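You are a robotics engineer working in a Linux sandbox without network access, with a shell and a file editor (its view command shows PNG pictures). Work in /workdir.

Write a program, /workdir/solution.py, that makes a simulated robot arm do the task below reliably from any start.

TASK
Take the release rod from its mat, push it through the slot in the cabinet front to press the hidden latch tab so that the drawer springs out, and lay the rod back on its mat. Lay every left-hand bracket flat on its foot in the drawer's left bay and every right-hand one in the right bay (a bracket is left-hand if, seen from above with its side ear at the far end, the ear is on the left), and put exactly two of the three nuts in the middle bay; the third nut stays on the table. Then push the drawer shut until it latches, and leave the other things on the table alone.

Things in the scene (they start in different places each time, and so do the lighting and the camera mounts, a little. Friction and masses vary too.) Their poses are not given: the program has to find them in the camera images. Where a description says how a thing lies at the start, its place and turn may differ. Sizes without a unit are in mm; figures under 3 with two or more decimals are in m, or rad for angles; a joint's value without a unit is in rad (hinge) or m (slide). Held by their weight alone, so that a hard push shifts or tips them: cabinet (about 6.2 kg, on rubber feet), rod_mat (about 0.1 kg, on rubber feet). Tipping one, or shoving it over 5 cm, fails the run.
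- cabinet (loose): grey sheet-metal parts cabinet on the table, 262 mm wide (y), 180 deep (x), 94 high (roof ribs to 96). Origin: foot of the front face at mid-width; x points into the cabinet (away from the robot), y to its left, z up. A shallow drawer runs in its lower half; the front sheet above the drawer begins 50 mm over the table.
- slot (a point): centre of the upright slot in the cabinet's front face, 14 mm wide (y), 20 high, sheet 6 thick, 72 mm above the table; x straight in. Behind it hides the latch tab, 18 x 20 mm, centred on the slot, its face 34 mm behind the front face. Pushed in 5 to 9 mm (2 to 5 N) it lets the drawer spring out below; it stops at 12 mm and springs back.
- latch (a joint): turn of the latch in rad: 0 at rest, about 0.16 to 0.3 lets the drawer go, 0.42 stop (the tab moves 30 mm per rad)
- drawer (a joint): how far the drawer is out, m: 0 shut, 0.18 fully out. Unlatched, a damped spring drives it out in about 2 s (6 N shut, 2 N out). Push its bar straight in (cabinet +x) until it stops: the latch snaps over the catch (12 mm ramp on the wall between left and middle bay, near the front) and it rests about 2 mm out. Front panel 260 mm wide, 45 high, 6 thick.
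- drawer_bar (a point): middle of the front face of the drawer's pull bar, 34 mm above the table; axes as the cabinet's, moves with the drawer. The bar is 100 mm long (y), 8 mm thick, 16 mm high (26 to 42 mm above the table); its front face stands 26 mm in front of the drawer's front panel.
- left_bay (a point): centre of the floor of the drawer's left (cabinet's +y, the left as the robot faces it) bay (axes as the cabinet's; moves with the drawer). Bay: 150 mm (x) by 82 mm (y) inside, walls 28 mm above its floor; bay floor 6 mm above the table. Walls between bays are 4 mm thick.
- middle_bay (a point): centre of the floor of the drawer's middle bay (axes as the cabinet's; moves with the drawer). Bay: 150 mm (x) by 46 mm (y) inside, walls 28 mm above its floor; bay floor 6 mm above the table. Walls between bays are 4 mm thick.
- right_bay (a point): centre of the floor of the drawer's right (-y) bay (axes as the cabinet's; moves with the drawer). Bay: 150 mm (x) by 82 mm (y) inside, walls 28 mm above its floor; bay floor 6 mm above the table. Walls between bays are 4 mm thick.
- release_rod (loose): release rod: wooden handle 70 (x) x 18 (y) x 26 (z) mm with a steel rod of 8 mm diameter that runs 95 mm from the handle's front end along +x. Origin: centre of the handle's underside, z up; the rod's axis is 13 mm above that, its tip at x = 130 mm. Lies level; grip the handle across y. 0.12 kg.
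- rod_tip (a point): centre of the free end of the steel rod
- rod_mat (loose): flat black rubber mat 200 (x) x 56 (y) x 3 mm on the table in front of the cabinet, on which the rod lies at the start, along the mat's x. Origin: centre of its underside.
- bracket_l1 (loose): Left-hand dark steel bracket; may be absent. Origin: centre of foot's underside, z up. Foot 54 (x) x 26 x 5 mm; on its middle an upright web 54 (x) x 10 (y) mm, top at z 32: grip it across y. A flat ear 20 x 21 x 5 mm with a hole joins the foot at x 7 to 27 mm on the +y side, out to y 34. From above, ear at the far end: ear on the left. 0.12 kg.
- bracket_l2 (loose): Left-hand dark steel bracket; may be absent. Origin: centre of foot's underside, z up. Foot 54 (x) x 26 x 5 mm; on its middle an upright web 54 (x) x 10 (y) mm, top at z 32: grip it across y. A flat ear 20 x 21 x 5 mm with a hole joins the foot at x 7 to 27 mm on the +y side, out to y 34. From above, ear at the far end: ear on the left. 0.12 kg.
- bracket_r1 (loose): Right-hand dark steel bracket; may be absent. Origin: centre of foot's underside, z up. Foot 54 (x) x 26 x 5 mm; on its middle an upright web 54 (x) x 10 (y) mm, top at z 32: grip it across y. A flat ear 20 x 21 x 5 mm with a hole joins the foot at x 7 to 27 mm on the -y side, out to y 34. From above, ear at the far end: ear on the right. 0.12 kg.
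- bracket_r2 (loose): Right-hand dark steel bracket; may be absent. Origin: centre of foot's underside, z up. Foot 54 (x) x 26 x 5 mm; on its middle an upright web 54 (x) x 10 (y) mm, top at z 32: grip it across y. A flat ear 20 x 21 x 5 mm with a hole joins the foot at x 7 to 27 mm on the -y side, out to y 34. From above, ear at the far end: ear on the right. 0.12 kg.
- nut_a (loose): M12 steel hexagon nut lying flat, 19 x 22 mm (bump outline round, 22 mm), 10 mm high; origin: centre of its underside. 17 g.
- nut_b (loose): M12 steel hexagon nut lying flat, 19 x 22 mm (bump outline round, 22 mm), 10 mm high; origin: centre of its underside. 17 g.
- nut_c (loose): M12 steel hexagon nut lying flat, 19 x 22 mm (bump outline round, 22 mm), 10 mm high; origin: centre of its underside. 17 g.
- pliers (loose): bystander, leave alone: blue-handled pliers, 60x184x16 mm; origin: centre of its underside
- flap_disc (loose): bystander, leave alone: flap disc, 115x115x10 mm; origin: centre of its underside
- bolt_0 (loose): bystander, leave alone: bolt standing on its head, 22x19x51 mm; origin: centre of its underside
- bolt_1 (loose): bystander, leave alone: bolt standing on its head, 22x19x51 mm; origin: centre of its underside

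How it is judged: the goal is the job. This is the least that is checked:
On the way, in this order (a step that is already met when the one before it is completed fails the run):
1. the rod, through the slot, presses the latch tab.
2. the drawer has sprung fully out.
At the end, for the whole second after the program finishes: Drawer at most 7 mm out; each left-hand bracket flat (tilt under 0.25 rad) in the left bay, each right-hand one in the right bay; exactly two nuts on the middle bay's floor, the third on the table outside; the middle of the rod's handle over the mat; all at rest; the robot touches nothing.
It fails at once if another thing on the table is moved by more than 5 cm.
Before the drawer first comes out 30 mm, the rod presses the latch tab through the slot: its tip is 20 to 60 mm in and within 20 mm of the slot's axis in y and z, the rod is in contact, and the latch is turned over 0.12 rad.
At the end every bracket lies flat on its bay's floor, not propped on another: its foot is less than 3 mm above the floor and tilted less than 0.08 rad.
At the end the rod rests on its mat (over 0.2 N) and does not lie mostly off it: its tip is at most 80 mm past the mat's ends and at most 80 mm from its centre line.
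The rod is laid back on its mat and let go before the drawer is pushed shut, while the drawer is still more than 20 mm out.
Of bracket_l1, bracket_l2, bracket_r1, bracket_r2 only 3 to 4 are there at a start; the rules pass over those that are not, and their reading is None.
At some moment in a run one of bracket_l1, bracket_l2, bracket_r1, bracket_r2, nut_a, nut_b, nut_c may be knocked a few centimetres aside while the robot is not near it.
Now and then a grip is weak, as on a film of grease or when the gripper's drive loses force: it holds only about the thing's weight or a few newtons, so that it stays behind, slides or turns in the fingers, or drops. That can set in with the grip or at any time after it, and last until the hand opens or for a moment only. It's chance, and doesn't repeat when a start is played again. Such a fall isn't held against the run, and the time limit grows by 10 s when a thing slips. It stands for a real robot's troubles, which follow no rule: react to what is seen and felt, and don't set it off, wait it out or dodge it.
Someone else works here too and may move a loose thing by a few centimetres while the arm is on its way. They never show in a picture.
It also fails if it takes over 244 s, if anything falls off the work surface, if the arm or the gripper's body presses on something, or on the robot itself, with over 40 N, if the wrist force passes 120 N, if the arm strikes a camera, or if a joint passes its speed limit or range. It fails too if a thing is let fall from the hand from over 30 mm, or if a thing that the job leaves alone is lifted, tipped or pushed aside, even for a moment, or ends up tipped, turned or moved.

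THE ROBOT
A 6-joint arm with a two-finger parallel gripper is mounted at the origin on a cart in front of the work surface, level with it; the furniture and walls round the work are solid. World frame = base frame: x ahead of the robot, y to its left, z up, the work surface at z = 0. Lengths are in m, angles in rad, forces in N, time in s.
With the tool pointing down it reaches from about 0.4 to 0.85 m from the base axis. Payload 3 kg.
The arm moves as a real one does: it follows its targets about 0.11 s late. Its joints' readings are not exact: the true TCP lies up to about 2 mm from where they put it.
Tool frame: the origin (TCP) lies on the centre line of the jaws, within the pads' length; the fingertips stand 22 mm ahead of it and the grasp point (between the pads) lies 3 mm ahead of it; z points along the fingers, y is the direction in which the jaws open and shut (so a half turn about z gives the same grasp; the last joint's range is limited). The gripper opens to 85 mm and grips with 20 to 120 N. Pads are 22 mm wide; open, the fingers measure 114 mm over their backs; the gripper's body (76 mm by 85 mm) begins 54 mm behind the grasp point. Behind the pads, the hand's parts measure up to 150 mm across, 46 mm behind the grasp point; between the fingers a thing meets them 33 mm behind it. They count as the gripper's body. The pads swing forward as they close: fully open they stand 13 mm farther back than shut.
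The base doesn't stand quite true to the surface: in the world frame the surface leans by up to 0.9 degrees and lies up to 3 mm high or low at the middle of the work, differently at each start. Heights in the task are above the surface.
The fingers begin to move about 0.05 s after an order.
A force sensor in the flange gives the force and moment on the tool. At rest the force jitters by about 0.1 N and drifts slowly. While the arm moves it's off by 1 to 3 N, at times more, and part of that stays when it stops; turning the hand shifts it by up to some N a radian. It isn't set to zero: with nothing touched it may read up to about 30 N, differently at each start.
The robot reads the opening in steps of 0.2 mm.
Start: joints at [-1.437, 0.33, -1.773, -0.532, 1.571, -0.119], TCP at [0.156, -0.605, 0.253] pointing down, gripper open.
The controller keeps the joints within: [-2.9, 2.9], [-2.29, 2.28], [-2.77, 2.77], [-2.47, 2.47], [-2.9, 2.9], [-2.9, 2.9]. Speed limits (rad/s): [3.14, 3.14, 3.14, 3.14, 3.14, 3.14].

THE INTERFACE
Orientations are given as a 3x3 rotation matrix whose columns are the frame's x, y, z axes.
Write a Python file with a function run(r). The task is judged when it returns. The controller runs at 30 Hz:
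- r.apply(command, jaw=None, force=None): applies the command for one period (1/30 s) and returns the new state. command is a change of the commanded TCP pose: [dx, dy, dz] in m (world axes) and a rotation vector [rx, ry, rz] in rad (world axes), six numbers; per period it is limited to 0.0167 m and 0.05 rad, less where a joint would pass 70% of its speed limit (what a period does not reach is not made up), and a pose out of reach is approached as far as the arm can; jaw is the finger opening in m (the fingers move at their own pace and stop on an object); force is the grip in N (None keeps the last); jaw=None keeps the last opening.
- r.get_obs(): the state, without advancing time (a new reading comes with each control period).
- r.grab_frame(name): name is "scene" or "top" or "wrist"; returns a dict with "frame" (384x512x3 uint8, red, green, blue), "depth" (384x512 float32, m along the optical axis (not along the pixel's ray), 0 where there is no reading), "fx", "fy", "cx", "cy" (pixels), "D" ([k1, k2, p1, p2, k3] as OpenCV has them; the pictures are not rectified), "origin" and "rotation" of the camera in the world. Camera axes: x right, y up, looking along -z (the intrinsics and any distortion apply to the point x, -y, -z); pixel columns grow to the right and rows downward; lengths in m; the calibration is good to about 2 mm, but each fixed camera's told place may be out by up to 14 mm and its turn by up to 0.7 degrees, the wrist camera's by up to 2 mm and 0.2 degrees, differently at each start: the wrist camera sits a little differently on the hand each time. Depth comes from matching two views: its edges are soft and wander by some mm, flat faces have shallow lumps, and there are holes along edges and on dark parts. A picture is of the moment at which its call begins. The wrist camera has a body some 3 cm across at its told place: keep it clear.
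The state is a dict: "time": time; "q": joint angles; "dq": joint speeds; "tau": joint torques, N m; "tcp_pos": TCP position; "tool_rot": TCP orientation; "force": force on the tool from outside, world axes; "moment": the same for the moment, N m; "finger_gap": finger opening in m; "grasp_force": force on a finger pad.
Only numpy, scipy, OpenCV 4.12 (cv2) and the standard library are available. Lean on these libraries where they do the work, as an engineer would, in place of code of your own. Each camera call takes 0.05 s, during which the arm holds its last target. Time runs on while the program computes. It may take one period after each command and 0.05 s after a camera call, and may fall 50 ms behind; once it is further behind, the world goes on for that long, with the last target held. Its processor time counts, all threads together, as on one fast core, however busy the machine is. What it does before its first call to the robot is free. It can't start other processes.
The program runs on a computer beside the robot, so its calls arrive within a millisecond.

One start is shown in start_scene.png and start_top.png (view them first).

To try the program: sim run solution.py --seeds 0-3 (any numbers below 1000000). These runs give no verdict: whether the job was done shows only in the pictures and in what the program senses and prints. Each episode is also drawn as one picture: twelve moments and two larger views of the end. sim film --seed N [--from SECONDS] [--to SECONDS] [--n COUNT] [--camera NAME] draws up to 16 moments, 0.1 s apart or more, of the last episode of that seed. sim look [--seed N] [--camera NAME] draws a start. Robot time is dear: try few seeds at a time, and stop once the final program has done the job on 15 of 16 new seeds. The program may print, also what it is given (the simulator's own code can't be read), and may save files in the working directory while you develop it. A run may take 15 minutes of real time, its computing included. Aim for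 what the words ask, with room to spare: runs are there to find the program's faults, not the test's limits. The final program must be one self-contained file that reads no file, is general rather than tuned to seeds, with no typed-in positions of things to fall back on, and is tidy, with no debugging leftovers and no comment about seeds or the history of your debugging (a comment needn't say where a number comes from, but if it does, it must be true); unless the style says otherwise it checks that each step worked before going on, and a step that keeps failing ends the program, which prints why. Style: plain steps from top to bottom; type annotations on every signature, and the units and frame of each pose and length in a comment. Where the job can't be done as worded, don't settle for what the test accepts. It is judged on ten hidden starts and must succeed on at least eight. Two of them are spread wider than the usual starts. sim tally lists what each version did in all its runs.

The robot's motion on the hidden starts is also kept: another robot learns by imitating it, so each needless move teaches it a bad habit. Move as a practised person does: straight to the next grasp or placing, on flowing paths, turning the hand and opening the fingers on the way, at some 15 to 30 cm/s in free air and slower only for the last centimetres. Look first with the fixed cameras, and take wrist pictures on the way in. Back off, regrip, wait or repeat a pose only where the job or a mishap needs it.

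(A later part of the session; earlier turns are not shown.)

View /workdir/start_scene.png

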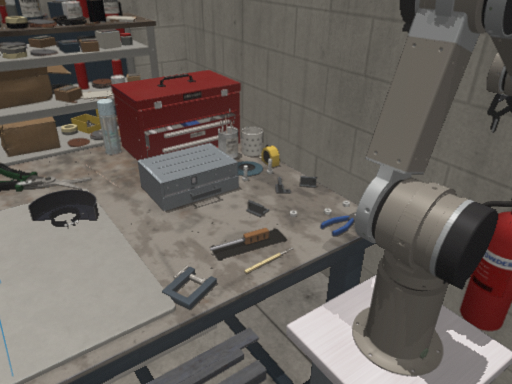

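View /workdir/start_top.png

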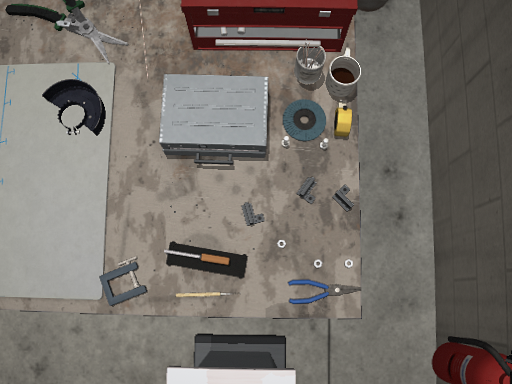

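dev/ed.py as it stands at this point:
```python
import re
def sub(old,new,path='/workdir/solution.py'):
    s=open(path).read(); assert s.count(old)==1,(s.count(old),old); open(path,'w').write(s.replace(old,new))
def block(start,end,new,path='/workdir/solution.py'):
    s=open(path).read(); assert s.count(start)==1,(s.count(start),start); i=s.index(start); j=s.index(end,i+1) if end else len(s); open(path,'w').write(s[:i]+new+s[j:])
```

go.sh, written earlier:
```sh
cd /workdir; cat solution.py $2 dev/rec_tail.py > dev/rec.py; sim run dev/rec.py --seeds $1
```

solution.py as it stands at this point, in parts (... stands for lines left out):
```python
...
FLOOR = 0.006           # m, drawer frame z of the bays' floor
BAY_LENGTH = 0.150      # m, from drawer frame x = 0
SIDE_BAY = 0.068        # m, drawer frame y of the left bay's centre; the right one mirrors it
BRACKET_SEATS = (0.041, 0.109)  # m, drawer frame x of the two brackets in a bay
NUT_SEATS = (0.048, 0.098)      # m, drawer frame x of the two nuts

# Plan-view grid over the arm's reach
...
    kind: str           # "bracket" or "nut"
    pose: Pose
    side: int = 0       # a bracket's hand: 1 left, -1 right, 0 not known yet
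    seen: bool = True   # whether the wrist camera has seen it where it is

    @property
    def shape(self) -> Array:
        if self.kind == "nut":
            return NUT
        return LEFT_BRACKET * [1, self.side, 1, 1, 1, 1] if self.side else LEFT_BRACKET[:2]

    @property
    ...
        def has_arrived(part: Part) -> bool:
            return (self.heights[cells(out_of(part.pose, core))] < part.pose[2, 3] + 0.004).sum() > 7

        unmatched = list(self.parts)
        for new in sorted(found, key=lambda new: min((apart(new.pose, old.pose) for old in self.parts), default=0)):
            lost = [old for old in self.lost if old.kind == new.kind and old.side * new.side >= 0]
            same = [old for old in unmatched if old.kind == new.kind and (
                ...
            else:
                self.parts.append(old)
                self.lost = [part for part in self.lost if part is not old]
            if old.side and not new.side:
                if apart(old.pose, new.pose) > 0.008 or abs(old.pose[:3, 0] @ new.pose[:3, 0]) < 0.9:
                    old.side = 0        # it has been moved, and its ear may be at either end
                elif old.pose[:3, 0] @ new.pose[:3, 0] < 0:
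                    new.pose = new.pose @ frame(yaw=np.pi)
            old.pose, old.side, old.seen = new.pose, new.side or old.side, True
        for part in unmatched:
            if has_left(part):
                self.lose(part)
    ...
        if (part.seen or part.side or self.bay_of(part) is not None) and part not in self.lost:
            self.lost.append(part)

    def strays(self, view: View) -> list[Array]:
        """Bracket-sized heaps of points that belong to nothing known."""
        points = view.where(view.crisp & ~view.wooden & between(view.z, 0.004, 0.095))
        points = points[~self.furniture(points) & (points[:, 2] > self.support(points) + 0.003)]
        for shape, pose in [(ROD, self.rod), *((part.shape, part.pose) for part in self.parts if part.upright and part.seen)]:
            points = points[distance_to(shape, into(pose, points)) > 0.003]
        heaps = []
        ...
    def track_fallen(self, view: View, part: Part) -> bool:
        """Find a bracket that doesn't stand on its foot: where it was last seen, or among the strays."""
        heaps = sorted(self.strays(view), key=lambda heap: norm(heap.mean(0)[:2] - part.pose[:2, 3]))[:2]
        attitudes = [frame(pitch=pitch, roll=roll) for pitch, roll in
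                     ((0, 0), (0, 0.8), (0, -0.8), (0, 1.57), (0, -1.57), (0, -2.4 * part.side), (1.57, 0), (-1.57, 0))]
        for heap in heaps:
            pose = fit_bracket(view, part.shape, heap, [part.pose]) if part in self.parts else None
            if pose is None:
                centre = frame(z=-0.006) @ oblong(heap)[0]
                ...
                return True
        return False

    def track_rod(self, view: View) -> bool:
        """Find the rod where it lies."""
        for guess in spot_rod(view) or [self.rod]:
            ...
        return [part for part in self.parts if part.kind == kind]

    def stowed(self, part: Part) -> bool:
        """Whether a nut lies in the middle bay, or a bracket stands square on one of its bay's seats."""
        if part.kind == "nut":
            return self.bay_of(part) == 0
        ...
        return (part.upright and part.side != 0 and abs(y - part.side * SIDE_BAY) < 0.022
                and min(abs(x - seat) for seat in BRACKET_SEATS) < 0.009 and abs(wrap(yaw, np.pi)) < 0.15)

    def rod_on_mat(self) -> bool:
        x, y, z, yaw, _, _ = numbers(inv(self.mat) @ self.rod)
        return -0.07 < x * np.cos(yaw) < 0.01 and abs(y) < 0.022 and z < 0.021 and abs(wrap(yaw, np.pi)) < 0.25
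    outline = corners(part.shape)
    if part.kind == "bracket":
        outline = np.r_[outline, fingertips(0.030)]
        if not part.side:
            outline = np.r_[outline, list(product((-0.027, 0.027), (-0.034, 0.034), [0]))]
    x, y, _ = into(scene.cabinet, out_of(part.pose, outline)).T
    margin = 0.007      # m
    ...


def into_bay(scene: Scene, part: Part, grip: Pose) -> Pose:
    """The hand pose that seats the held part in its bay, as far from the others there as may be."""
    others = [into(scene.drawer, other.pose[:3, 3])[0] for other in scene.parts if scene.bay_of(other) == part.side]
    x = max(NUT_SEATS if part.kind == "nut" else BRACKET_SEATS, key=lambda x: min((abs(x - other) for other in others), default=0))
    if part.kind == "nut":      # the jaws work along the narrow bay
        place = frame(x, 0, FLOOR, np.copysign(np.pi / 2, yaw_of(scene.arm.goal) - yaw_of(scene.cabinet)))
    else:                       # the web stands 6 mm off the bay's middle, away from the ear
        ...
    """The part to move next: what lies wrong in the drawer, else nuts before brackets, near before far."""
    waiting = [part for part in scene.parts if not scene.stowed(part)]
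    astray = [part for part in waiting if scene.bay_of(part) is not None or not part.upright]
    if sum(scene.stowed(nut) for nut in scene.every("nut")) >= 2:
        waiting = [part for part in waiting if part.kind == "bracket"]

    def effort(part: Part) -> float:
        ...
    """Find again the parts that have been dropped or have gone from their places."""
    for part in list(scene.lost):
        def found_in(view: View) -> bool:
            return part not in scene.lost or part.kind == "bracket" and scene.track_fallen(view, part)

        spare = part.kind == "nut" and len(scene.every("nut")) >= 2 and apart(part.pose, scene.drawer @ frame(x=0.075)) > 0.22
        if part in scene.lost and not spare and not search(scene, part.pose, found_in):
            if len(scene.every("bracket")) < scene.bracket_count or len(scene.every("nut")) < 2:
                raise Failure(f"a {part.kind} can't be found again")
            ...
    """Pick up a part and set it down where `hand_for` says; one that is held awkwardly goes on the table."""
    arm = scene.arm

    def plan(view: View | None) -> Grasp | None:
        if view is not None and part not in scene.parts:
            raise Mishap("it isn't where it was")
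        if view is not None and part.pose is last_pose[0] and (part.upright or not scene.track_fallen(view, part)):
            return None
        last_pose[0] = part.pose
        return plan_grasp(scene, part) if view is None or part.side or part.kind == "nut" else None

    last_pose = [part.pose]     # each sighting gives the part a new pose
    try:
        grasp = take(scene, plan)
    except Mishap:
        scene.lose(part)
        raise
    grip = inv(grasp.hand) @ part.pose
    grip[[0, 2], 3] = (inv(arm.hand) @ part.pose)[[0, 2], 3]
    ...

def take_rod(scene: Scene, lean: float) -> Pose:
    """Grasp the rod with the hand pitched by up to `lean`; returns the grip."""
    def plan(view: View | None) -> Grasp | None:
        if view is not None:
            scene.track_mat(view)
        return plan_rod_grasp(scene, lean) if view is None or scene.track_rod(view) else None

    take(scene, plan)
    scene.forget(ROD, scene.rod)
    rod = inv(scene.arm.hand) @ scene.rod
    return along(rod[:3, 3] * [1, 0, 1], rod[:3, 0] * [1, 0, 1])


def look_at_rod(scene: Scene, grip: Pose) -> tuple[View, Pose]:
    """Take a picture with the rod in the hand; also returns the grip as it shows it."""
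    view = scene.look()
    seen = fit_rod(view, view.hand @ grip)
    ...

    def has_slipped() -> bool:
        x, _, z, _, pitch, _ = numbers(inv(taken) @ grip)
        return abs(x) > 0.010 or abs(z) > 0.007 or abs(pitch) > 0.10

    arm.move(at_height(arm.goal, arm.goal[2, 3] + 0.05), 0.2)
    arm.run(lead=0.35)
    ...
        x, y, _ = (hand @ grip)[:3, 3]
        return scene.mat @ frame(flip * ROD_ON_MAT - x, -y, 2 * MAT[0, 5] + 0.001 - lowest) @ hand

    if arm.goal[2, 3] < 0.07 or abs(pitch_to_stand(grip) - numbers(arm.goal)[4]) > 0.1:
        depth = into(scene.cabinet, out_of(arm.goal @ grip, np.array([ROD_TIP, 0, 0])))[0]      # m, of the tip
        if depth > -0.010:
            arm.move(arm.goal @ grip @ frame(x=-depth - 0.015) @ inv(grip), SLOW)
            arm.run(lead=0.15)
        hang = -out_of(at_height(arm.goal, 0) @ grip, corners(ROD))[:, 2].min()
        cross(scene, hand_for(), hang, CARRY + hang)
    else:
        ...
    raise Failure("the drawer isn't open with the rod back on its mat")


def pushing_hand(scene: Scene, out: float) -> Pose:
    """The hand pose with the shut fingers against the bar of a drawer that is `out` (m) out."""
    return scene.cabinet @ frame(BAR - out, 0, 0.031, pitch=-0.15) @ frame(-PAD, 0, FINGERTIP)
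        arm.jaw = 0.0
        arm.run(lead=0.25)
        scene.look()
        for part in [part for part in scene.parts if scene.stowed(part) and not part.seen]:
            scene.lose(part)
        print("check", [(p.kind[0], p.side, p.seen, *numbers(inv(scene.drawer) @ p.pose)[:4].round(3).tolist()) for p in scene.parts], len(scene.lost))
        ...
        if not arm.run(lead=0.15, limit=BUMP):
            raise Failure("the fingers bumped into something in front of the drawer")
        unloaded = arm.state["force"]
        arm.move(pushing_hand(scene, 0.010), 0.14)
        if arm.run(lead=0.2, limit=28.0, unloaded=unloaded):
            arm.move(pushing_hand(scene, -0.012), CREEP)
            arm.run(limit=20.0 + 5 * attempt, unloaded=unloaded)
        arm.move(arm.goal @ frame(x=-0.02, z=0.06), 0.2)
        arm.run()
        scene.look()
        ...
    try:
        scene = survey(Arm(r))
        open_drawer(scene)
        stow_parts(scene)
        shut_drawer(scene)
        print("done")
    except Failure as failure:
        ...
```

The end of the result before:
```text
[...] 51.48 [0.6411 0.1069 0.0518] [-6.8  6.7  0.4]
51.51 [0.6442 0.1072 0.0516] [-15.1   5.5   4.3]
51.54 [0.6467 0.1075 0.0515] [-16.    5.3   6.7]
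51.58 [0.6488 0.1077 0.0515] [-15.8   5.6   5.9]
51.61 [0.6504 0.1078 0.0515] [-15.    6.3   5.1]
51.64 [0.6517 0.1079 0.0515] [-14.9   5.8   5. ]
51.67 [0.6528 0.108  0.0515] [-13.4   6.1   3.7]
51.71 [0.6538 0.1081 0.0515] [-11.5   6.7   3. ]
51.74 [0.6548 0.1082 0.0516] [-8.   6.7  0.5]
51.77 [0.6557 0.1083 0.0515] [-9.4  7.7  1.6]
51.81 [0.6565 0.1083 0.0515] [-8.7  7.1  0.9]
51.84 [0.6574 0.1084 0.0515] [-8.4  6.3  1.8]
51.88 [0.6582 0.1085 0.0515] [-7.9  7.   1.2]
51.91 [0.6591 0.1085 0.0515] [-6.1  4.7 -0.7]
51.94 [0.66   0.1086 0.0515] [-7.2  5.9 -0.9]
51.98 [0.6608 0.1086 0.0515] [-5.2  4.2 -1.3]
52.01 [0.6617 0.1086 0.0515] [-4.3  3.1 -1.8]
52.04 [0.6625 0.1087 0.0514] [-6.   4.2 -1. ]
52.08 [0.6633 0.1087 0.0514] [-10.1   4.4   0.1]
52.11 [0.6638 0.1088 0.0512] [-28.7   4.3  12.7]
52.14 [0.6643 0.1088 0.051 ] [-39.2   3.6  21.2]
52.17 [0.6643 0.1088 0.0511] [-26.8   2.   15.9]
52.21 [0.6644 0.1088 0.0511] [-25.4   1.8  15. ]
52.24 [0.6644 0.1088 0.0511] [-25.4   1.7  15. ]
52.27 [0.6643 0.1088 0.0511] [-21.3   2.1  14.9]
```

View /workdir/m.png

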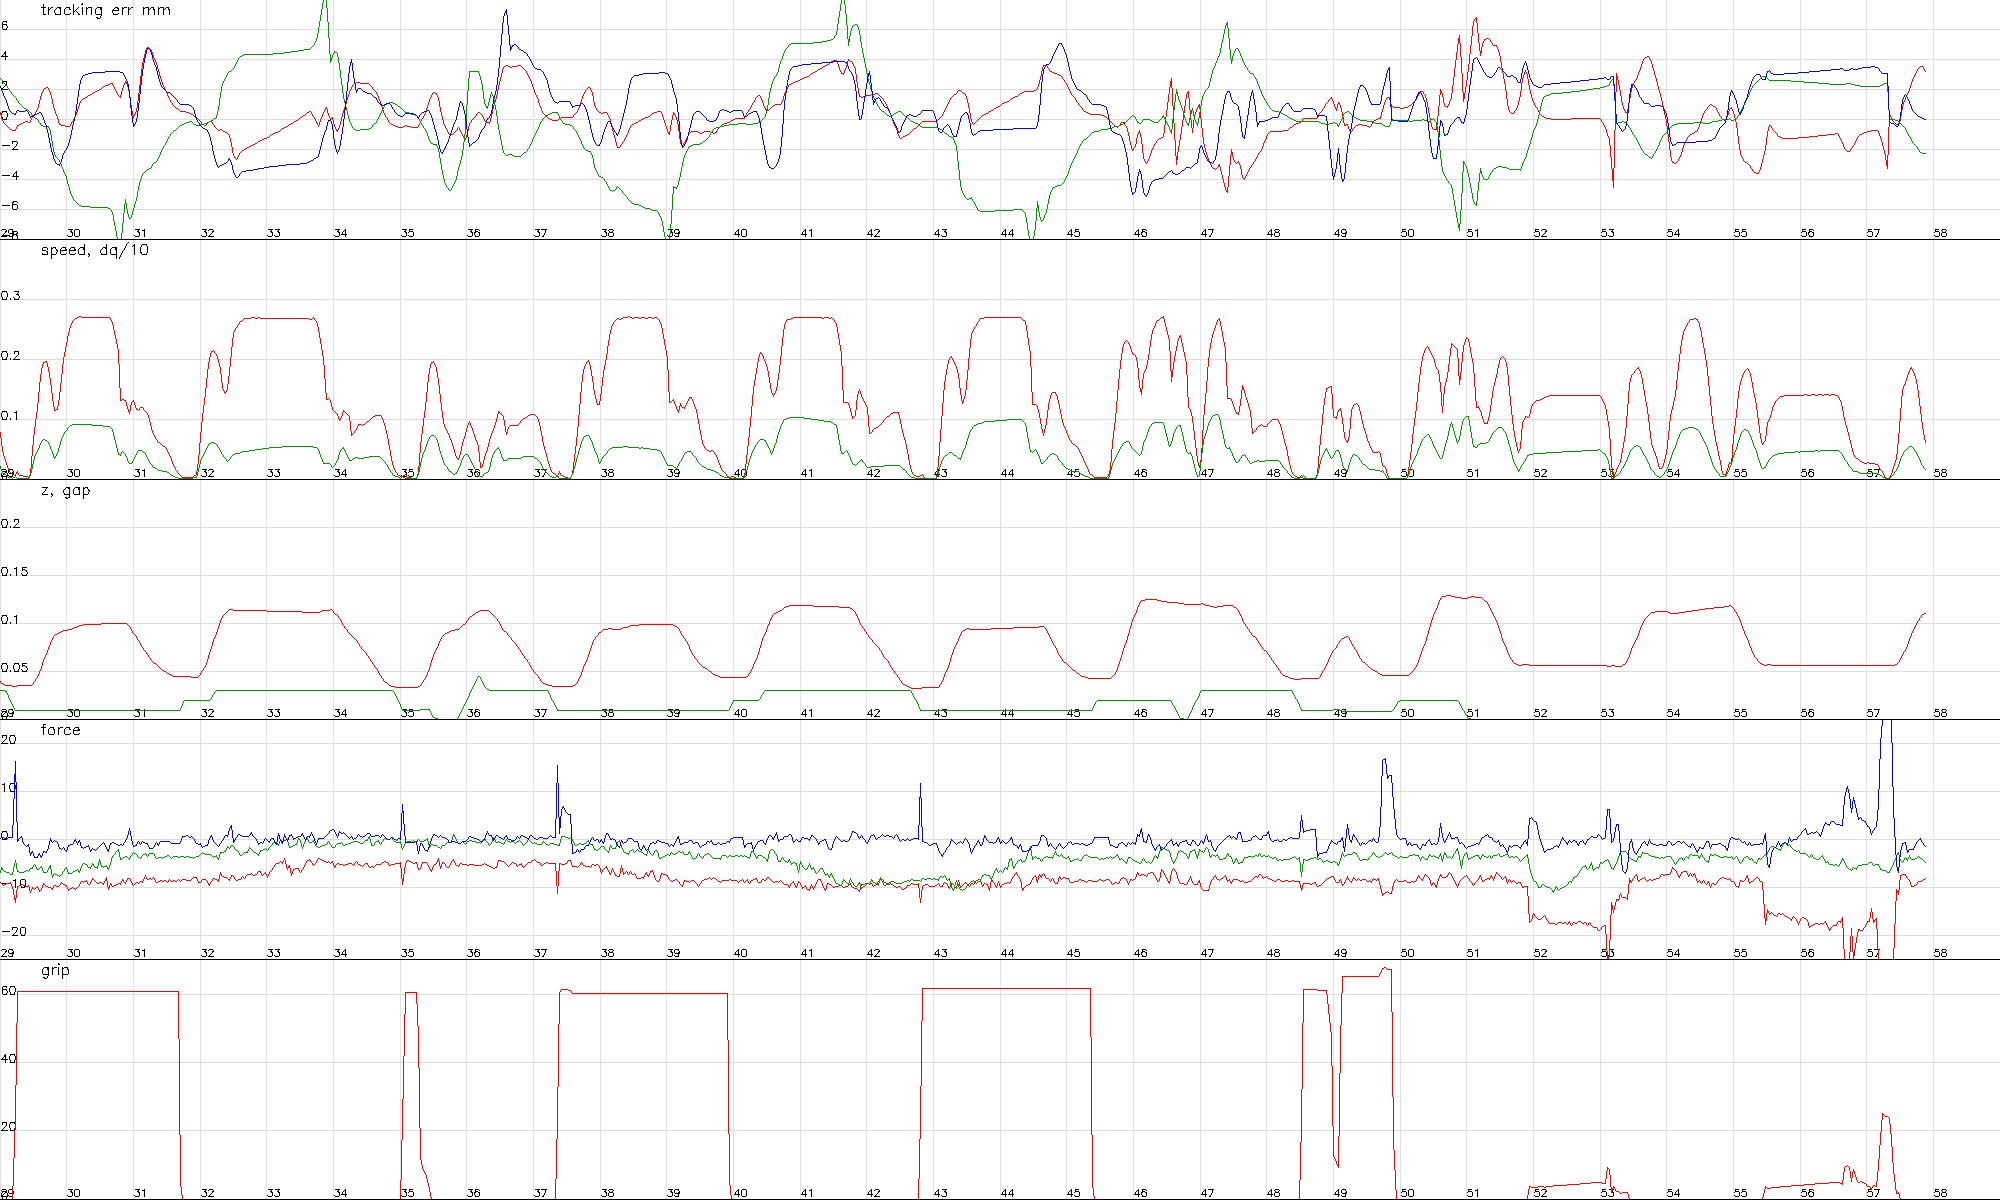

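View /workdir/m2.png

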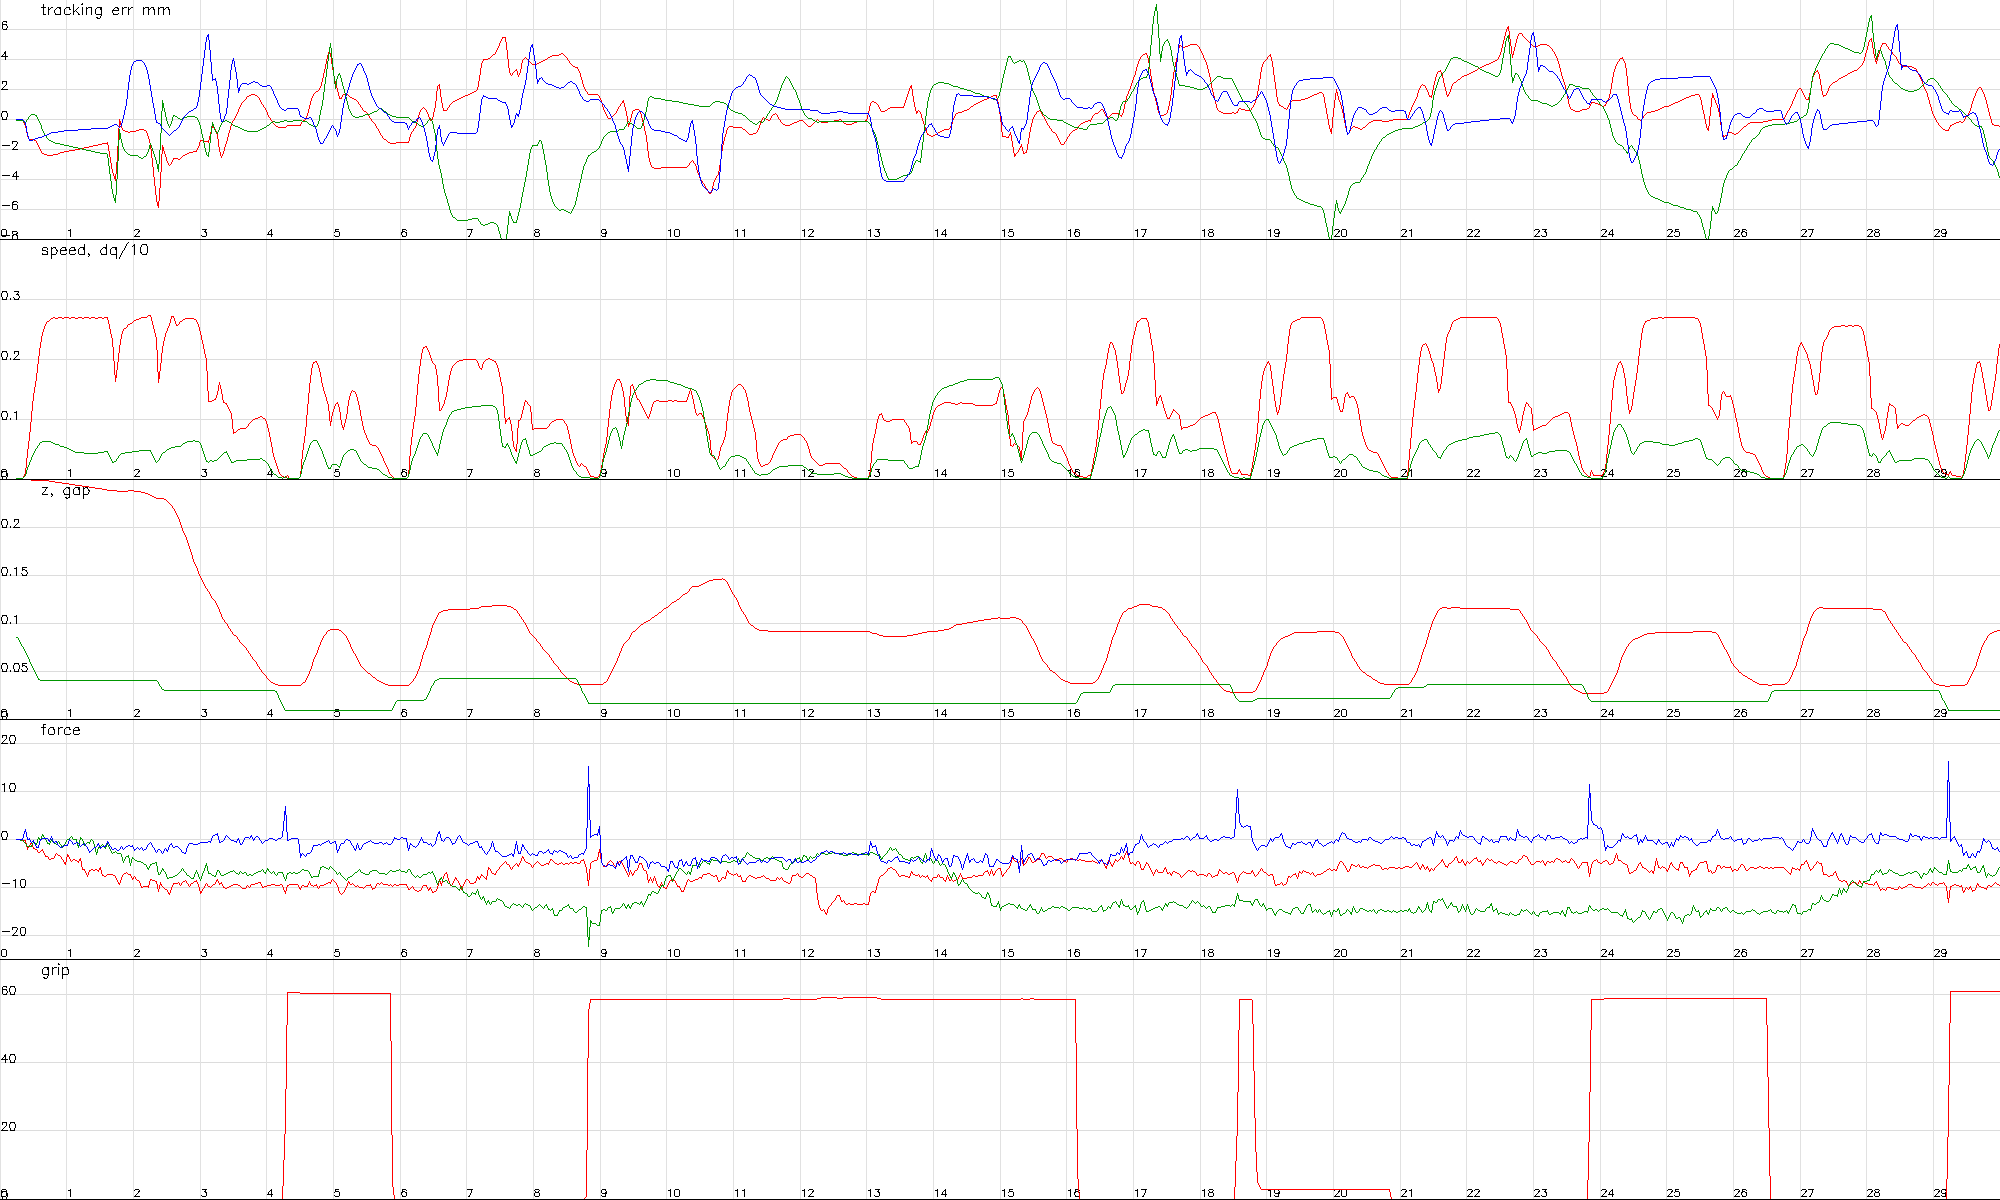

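```bash
cd /workdir/dev; cat > e6.py <<'E'
from ed import *
block("            if old.side and not new.side:","    def strays(",'''            if new.side or not old.side:
                old.pose, old.side, old.seen = new.pose, new.side, True
            elif old.upright:       # its ear is hidden, so this pose holds only if it hasn't been moved
                facing = old.pose[:3, 0] @ new.pose[:3, 0]
                old.seen = bool(same) and apart(old.pose, new.pose) < 0.008 and abs(facing) > 0.9 and old.seen is not None
                old.pose = new.pose @ frame(yaw=np.pi * (facing < 0))
        for part in unmatched:
            if has_left(part):
                self.lose(part)
            elif part.kind == "bracket" and part.upright and is_askew(part):
                part.seen = False

    def lose(self, part: Part) -> None:
        """The part isn't where it was thought to be. A spare nut or a false hint needn't be looked for."""
        if part in self.parts:
            self.parts.remove(part)
        if part.kind == "nut":
            needed = self.bay_of(part) is not None or len(self.every("nut")) < 2
        else:
            needed = part.side != 0 or len(self.every("bracket")) < self.bracket_count
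        if needed and part not in self.lost:
            self.lost.append(part)

''')
block("            if new.side or not old.side:","        for part in unmatched:",'''            facing = old.pose[:3, 0] @ new.pose[:3, 0]
            if new.side or not old.side:
                old.pose, old.side, old.seen = new.pose, new.side, True
            elif old.upright:       # its ear is hidden, so its heading is known only if it hasn't been moved
                old.seen = bool(same) and apart(old.pose, new.pose) < 0.008 and abs(facing) > 0.9 and not old.in_doubt
                old.in_doubt = not old.seen
                old.pose = new.pose @ frame(yaw=np.pi * (facing < 0))
''')
# simpler: one flag for the ear, one for the sighting
block("            if new.side or not old.side:","        for part in unmatched:",'''            if new.side or not old.side:
                old.pose, old.side, old.seen, old.ear_known = new.pose, new.side, True, new.side != 0
            elif old.upright or not same:   # the ear is hidden, so its end is known only if the bracket hasn't moved
                old.ear_known &= bool(same) and apart(old.pose, new.pose) < 0.008 and abs(facing) > 0.9
                old.pose, old.seen = new.pose @ frame(yaw=np.pi * (facing < 0)), True
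''')
sub("""    seen: bool = True   # whether the wrist camera has seen it where it is
""","""    seen: bool = True   # whether the wrist camera has seen it where it is
    ear_known: bool = False

    @property
    def certain(self) -> bool:
        return self.seen and (self.ear_known or self.kind == "nut")
""")
sub("        unmatched = list(self.parts)\n",'''        def is_askew(bracket: Part) -> bool:
            top = out_of(bracket.pose, np.linspace([-0.021, 0, 0.032], [0.021, 0, 0.032], 9))
            return between(np.abs(view.heights_at(top) - top[:, 2]), 0.003, 0.012).sum() > 4

        unmatched = list(self.parts)
''')
sub("for part in self.parts if part.upright and part.seen)]:","for part in self.parts if part.upright and part.certain)]:")
block("        for heap in heaps:\n            pose = fit_bracket","    def track_rod",'''        for heap, side in product(heaps, [part.side] if part.side else [1, -1]):
            shape = Part("bracket", part.pose, side).shape
            pose = fit_bracket(view, shape, heap, [part.pose]) if part in self.parts and part.certain else None
            if pose is None:
                centre = frame(z=-0.006) @ oblong(heap)[0]
                pose = fit_bracket(view, shape, heap, [centre @ frame(yaw=k * np.pi / 2, pitch=pitch, roll=side * roll) @ frame(z=-0.014)
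                                                       for k in range(4) for pitch, roll in attitudes])
            if pose is not None:
                part.pose, part.side, part.seen, part.ear_known = pose, side, True, True
                self.lost = [other for other in self.lost if other is not part]
                if part not in self.parts:
                    self.parts.append(part)
                return True
        return False

''')
block("        attitudes = [frame(pitch","        for heap, side",'''        attitudes = ((0, 0), (0, 0.7), (0, -0.7), (0, 1.3), (0, -1.6), (0, -2.4), (1.57, 0), (-1.57, 0))     # pitch, roll
''')
block('        """Whether a nut lies in the middle bay, or',"    def rod_on_mat",'''        """Whether the part stands flat in the bay that is meant for it."""
        return part.upright and self.bay_of(part) == part.side and (part.side != 0 or part.kind == "nut")

    def seat_room(self, bay: int, seat: float) -> float:
        """Distance (m) along a bay from a seat (m, drawer frame x) to the nearest part in that bay."""
        spans = [into(self.drawer, out_of(part.pose, corners(part.shape)))[:, 0] for part in self.parts if self.bay_of(part) == bay]
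        return min((max(x.min() - seat, seat - x.max()) for x in spans), default=1.0)

''')
sub("BRACKET_SEATS = (0.041, 0.109)  # m, drawer frame x of the two brackets in a bay\nNUT_SEATS = (0.048, 0.098)      # m, drawer frame x of the two nuts",
"BRACKET_SEATS = (0.041, 0.109, 0.034, 0.116)    # m, drawer frame x, the best first\nNUT_SEATS = (0.048, 0.098, 0.036, 0.110)        # m, drawer frame x, the best first")
block('    """The hand pose that seats the held part','    if part.kind == "nut":      # the jaws','''    """The hand pose that seats the held part in its bay, clear of the one that is there already."""
    x = max(NUT_SEATS if part.kind == "nut" else BRACKET_SEATS, key=lambda seat: min(scene.seat_room(part.side, seat), 0.034))
''')
sub("""    if sum(scene.stowed(nut) for nut in scene.every("nut")) >= 2:
""","""    for side in {part.side for part in waiting if part.side and scene.bay_of(part) is None}:
        if max(scene.seat_room(side, seat) for seat in BRACKET_SEATS) < 0.031:      # one that leaves no seat free
            astray += [part for part in scene.parts if scene.bay_of(part) == side]
    if sum(scene.stowed(nut) for nut in scene.every("nut")) >= 2:
""")
sub('return part not in scene.lost or part.kind == "bracket" and scene.track_fallen(view, part)','return part in scene.parts and part.certain or part.kind == "bracket" and scene.track_fallen(view, part)')
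sub("""        spare = part.kind == "nut" and len(scene.every("nut")) >= 2 and apart(part.pose, scene.drawer @ frame(x=0.075)) > 0.22
        if part in scene.lost and not spare and not search""","        if part in scene.lost and not search")
block("    def plan(view: View | None) -> Grasp | None:\n        if view is not None and part not in","    try:\n        grasp = take",'''    def plan(view: View | None) -> Grasp | None:
        nonlocal known
        if view is not None:
            if part not in scene.parts:
                raise Mishap("it isn't where it was")
            if not part.upright:
                scene.track_fallen(view, part)
            if part.pose is known or not part.certain:
                return None
        known = part.pose
        return plan_grasp(scene, part)

    known = part.pose       # each sighting gives the part a new pose
''')
sub("if scene.stowed(part) and not part.seen]","if scene.stowed(part) and not part.certain]")
sub("""        return abs(x) > 0.010 or abs(z) > 0.007 or abs(pitch) > 0.10
""","""        return abs(x) > 0.006 or abs(z) > 0.006 or abs(pitch) > 0.10 or arm.state["grasp_force"] < GRIP_FORCE / 4
""")
block("    if arm.goal[2, 3] < 0.07 or abs(pitch_to_stand(grip)","        hang = -out_of(at_height(arm.goal, 0) @ grip, corners(ROD))",'''    x, y, _ = into(scene.cabinet, out_of(arm.goal @ grip, np.array([ROD_TIP, 0, 0])))     # m, cabinet frame: the tip
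    if x > -0.010 and abs(y) < 0.13:
        arm.move(arm.goal @ grip @ frame(x=-x - 0.015) @ inv(grip), SLOW)
        arm.run(lead=0.15)
    if out_of(arm.goal @ grip, corners(ROD))[:, 2].min() < 0.052:
''')
sub('''def pushing_hand(''','''def let_drawer_out(scene: Scene) -> None:
    """See that the drawer has come fully out, and free it if it hasn't."""
    for _ in range(TRIES):
        if scene.out > TRAVEL - 0.010:
            return
        before = scene.out
        look_from_above(scene, scene.drawer, CRUISE)
        if scene.out < before + 0.003:
            clear_the_way(scene)
    raise Failure("the drawer doesn't come fully out")


def pushing_hand(''')
sub("        stow_parts(scene)\n","        let_drawer_out(scene)\n        stow_parts(scene)\n")
block("        arm.move(pushing_hand(scene, 0.010), 0.14)","        arm.move(arm.goal @ frame(x=-0.02",'''        # Each stage: how far out it ends (m), its speed (m/s), its lead (s), the force that stops it (N).
        # The latch rides over the catch from about 20 to 9 mm out; the last stage feels for the stop.
        for out, speed, lead, limit in ((0.020, 0.15, 0.25, 30.0), (0.005, 0.04, 0.1, 35.0), (-0.010, 0.012, 1.2, 35.0)):
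            arm.move(pushing_hand(scene, out), speed)
            if not arm.run(lead, limit, unloaded):
                break
        arm.run(limit=17.0 + 6 * attempt, unloaded=unloaded)
''')
sub("        if not part.side:\n            outline","        if not part.ear_known:\n            outline")
E
python3 e6.py; bash go.sh 2-4
```

```text
seed 2: ran (50.91 s, 0.14 s of it while the program computed)
  peaks (forces smoothed over 0.04 s; joint_speed as a share of its limit): {'wrist_N': 27.78, 'joint_speed': 0.55}; upsets: ['cabinet was moved 19 mm at 6.1 s', 'nut_c knocked at 47.8 s']
  printed:
    [2.1] survey [('b', 1, True, 0.494, -0.29), ('n', 0, True, 0.399, -0.273), ('n', 0, True, 0.452, -0.224), ('b', 1, True, 0.586, -0.199), ('n', 0, True, 0.415, -0.089), ('b', -1, True, 0.604, -0.108)] [ 0.6989  0.0707  0.     -0.0862  0.      0.    ]
    [6.3] rod grip [-0.0199  0.0002 -0.0093 -0.0076  0.452  -0.0094]
    [6.3] slot 0.02000000000000013 [ 0.7148  0.0639  0.     -0.0918  0.      0.    ] 0.0016020808430670108
    [7.0] rod grip [-0.0197 -0.0004 -0.0095  0.0015  0.455  -0.0001]
    [9.3] rod grip [-0.02   -0.0003 -0.0096 -0.0008  0.4549 -0.0032]
    [10.6] rod grip [-0.0194 -0.0003 -0.009   0.0038  0.4481  0.0084]
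    [11.8] the drawer is open and the rod is back on its mat
    [16.6] set down a nut 0 [ 0.048  -0.0006  0.006   0.523 ] 0.1787281330305951
    [22.5] set down a nut 0 [ 0.098  -0.0006  0.006   0.5255] 0.17994387008801827
    [25.9] grip [-0.0002  0.     -0.034   3.1416 -0.003   0.    ]
    [26.9] set down a bracket -1 [ 0.0415 -0.0745  0.006   3.1409] 0.18074986631701018
    [31.2] grip [ 0.0013  0.     -0.0334  3.1416  0.0007  0.    ]
    [32.2] set down a bracket 1 [ 0.041   0.0739  0.006  -3.1413] 0.1819422162209554
    [37.7] grip [ 0.0004  0.     -0.0347 -0.      0.0037  0.    ]
    [38.7] set down a bracket 1 [0.1093 0.0614 0.006  0.0001] 0.1819422162209554
    [43.4] grip [-0.0016  0.     -0.0347  3.1416 -0.0027  0.    ]
    [44.5] set down a bracket -1 [ 0.1083 -0.0745  0.006   3.141 ] 0.1819422162209554
    [45.8] check [('n', 0, True, -0.102, -0.36, 0.0, 0.286), ('n', 0, True, 0.049, -0.002, 0.006, 0.455), ('n', 0, True, 0.099, -0.002, 0.006, 0.524), ('b', -1, True, 0.042, -0.074, 0.006, 3.14), ('b', 1, True, 0.042, 0.072, 0.006, -3.134), ('b', 1, True, 0.109, 0.06, 0.006, -0.006), ('b', -1, True, 0.109, -0.073, 0.006, -3.127)] 0
    [49.5] out 0.003198663501964183
    [49.5] done
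    record 90707
seed 3: ran (53.51 s, 1.01 s of it while the program computed)
  peaks (forces smoothed over 0.04 s; joint_speed as a share of its limit): {'wrist_N': 28.43, 'joint_speed': 0.58}; upsets: ['cabinet was moved 25 mm at 3.6 s', 'nut_c knocked at 30.5 s']
  printed:
    [2.9] survey [('b', -1, True, 0.558, -0.231), ('n', 0, True, 0.434, -0.287), ('n', 0, True, 0.442, -0.199), ('n', 0, True, 0.435, -0.099), ('b', 1, True, 0.542, -0.119), ('b', -1, True, 0.614, -0.036)] [ 0.6927  0.0724  0.     -0.0102  0.      0.    ]
    [6.9] grip [ 0.0168  0.     -0.0408  0.      0.0069  0.    ]
    [8.0] moved a bracket out of the drawer's way
    [13.3] rod grip [-0.0187 -0.0001 -0.0096 -0.0051  0.45   -0.0085]
    [13.3] slot 0.031000000000000166 [ 0.6809  0.082   0.     -0.0225  0.      0.    ] 0.004421890707847598
    [14.0] rod grip [-0.0187 -0.0003 -0.0095 -0.0013  0.4548 -0.0015]
    [16.3] rod grip [-0.0187  0.0005 -0.0096 -0.0104  0.4552 -0.0043]
    [17.6] rod grip [-0.0185 -0.0006 -0.0092  0.0058  0.4528  0.0054]
    [18.8] the drawer is open and the rod is back on its mat
    [23.5] set down a nut 0 [ 0.0478 -0.0004  0.006   0.524 ] 0.1800098751815582
    [29.2] set down a nut 0 [ 0.0978 -0.0002  0.006   0.5234] 0.18051037814067128
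    [35.5] grip [-0.0001  0.     -0.0344  0.     -0.0032  0.    ]
    [36.5] set down a bracket -1 [ 0.0409 -0.0618  0.006  -0.0011] 0.18049152761831333
    [40.2] grip [-0.      0.     -0.0342 -0.     -0.001  -0.    ]
    [41.3] set down a bracket 1 [ 0.041   0.0618  0.006  -0.0005] 0.18147104015745452
    [46.0] grip [-0.0015  0.     -0.0333 -3.1416 -0.0054  0.    ]
    [47.1] set down a bracket -1 [ 0.1091 -0.0743  0.006  -3.1416] 0.18147104015745452
    [48.4] check [('n', 0, True, -0.068, -0.37, 0.0, 0.336), ('n', 0, True, 0.041, 0.008, 0.006, 0.283), ('n', 0, True, 0.098, -0.001, 0.006, -0.48), ('b', -1, True, 0.041, -0.061, 0.006, -0.007), ('b', 1, True, 0.041, 0.06, 0.006, 0.006), ('b', -1, True, 0.109, -0.073, 0.006, -3.134)] 0
    [52.0] out 0.0032046321892961194
    [52.0] done
    record 63844
seed 4: ran (65.92 s, 0.88 s of it while the program computed)
  peaks (forces smoothed over 0.04 s; joint_speed as a share of its limit): {'wrist_N': 97.97, 'joint_speed': 0.66}
  printed:
    [2.9] survey [('b', 1, True, 0.523, -0.254), ('n', 0, True, 0.421, -0.2), ('n', 0, True, 0.466, -0.28), ('n', 0, True, 0.463, -0.139), ('b', -1, True, 0.51, -0.035), ('b', 0, False, 0.642, -0.118), ('b', 0, False, 0.647, -0.243)] [ 0.7227  0.0812  0.     -0.0423  0.      0.    ]
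    [6.0] grip [-0.0003  0.     -0.0354 -3.1416 -0.0045  0.    ]
    [7.1] moved a bracket out of the drawer's way
    [11.2] rod grip [-0.0184 -0.     -0.0097 -0.0077  0.4537 -0.0095]
    [11.2] slot 0.025000000000000133 [ 0.722   0.0832  0.     -0.0416  0.      0.    ] 0.00360225273302317
    [11.9] rod grip [-0.0185 -0.0001 -0.0098 -0.0049  0.4556 -0.0027]
    [14.2] rod grip [-0.0186 -0.0006 -0.01    0.0007  0.4552 -0.0005]
    [15.5] rod grip [-0.0181 -0.0008 -0.0091  0.0053  0.4514  0.0094]
    [16.6] the drawer is open and the rod is back on its mat
    [22.2] set down a nut 0 [ 0.0482 -0.0003  0.006  -0.5232] 0.18145572957548106
    [28.2] set down a nut 0 [ 0.0982 -0.0002  0.006   0.5239] 0.18043482998366167
    [32.6] grip [-0.0013  0.     -0.0343 -3.1416 -0.0128  0.    ]
    [33.6] set down a bracket -1 [ 0.0418 -0.0749  0.006  -3.1412] 0.17982891671683265
    [37.5] grip [-0.0006  0.     -0.0339 -0.      0.0102  0.    ]
    [38.6] set down a bracket 1 [ 0.0416  0.0617  0.006  -0.    ] 0.18040337653742577
    [43.3] grip [-0.0001  0.     -0.0342 -0.      0.0095  0.    ]
    [44.4] set down a bracket -1 [ 0.1096 -0.0625  0.006   0.0004] 0.14168384761363906
    [49.7] grip [ 0.0006  0.     -0.0328 -0.     -0.0002  0.    ]
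    [51.0] set down a bracket 1 [0.1095 0.062  0.006  0.0018] 0.14168384761363906
    [53.8] stowing a bracket: the wrist camera doesn't show it
    [56.2] check [('n', 0, True, -0.044, -0.387, 0.0, 0.041), ('n', 0, True, 0.049, -0.002, 0.006, 0.559), ('n', 0, True, 0.099, -0.002, 0.006, 0.549), ('b', -1, True, 0.042, -0.074, 0.006, -3.132), ('b', 1, True, 0.042, 0.06, 0.006, -0.003), ('b', -1, True, 0.108, -0.062, 0.006, -0.004), ('b', 1, True, 0.11, 0.06, 0.006, 0.007)] 0
    [60.3] out 0.07733165270795794
    [60.3] the drawer hasn't latched; pushing again
    [64.5] out 0.0017422968614128065
    [64.5] done
    record 52593
seed 2 drawn, picture: /workdir/pics/film_12_2.png
seed 3 drawn, picture: /workdir/pics/film_12_3.png
seed 4 drawn, picture: /workdir/pics/film_12_4.png
3 run
```

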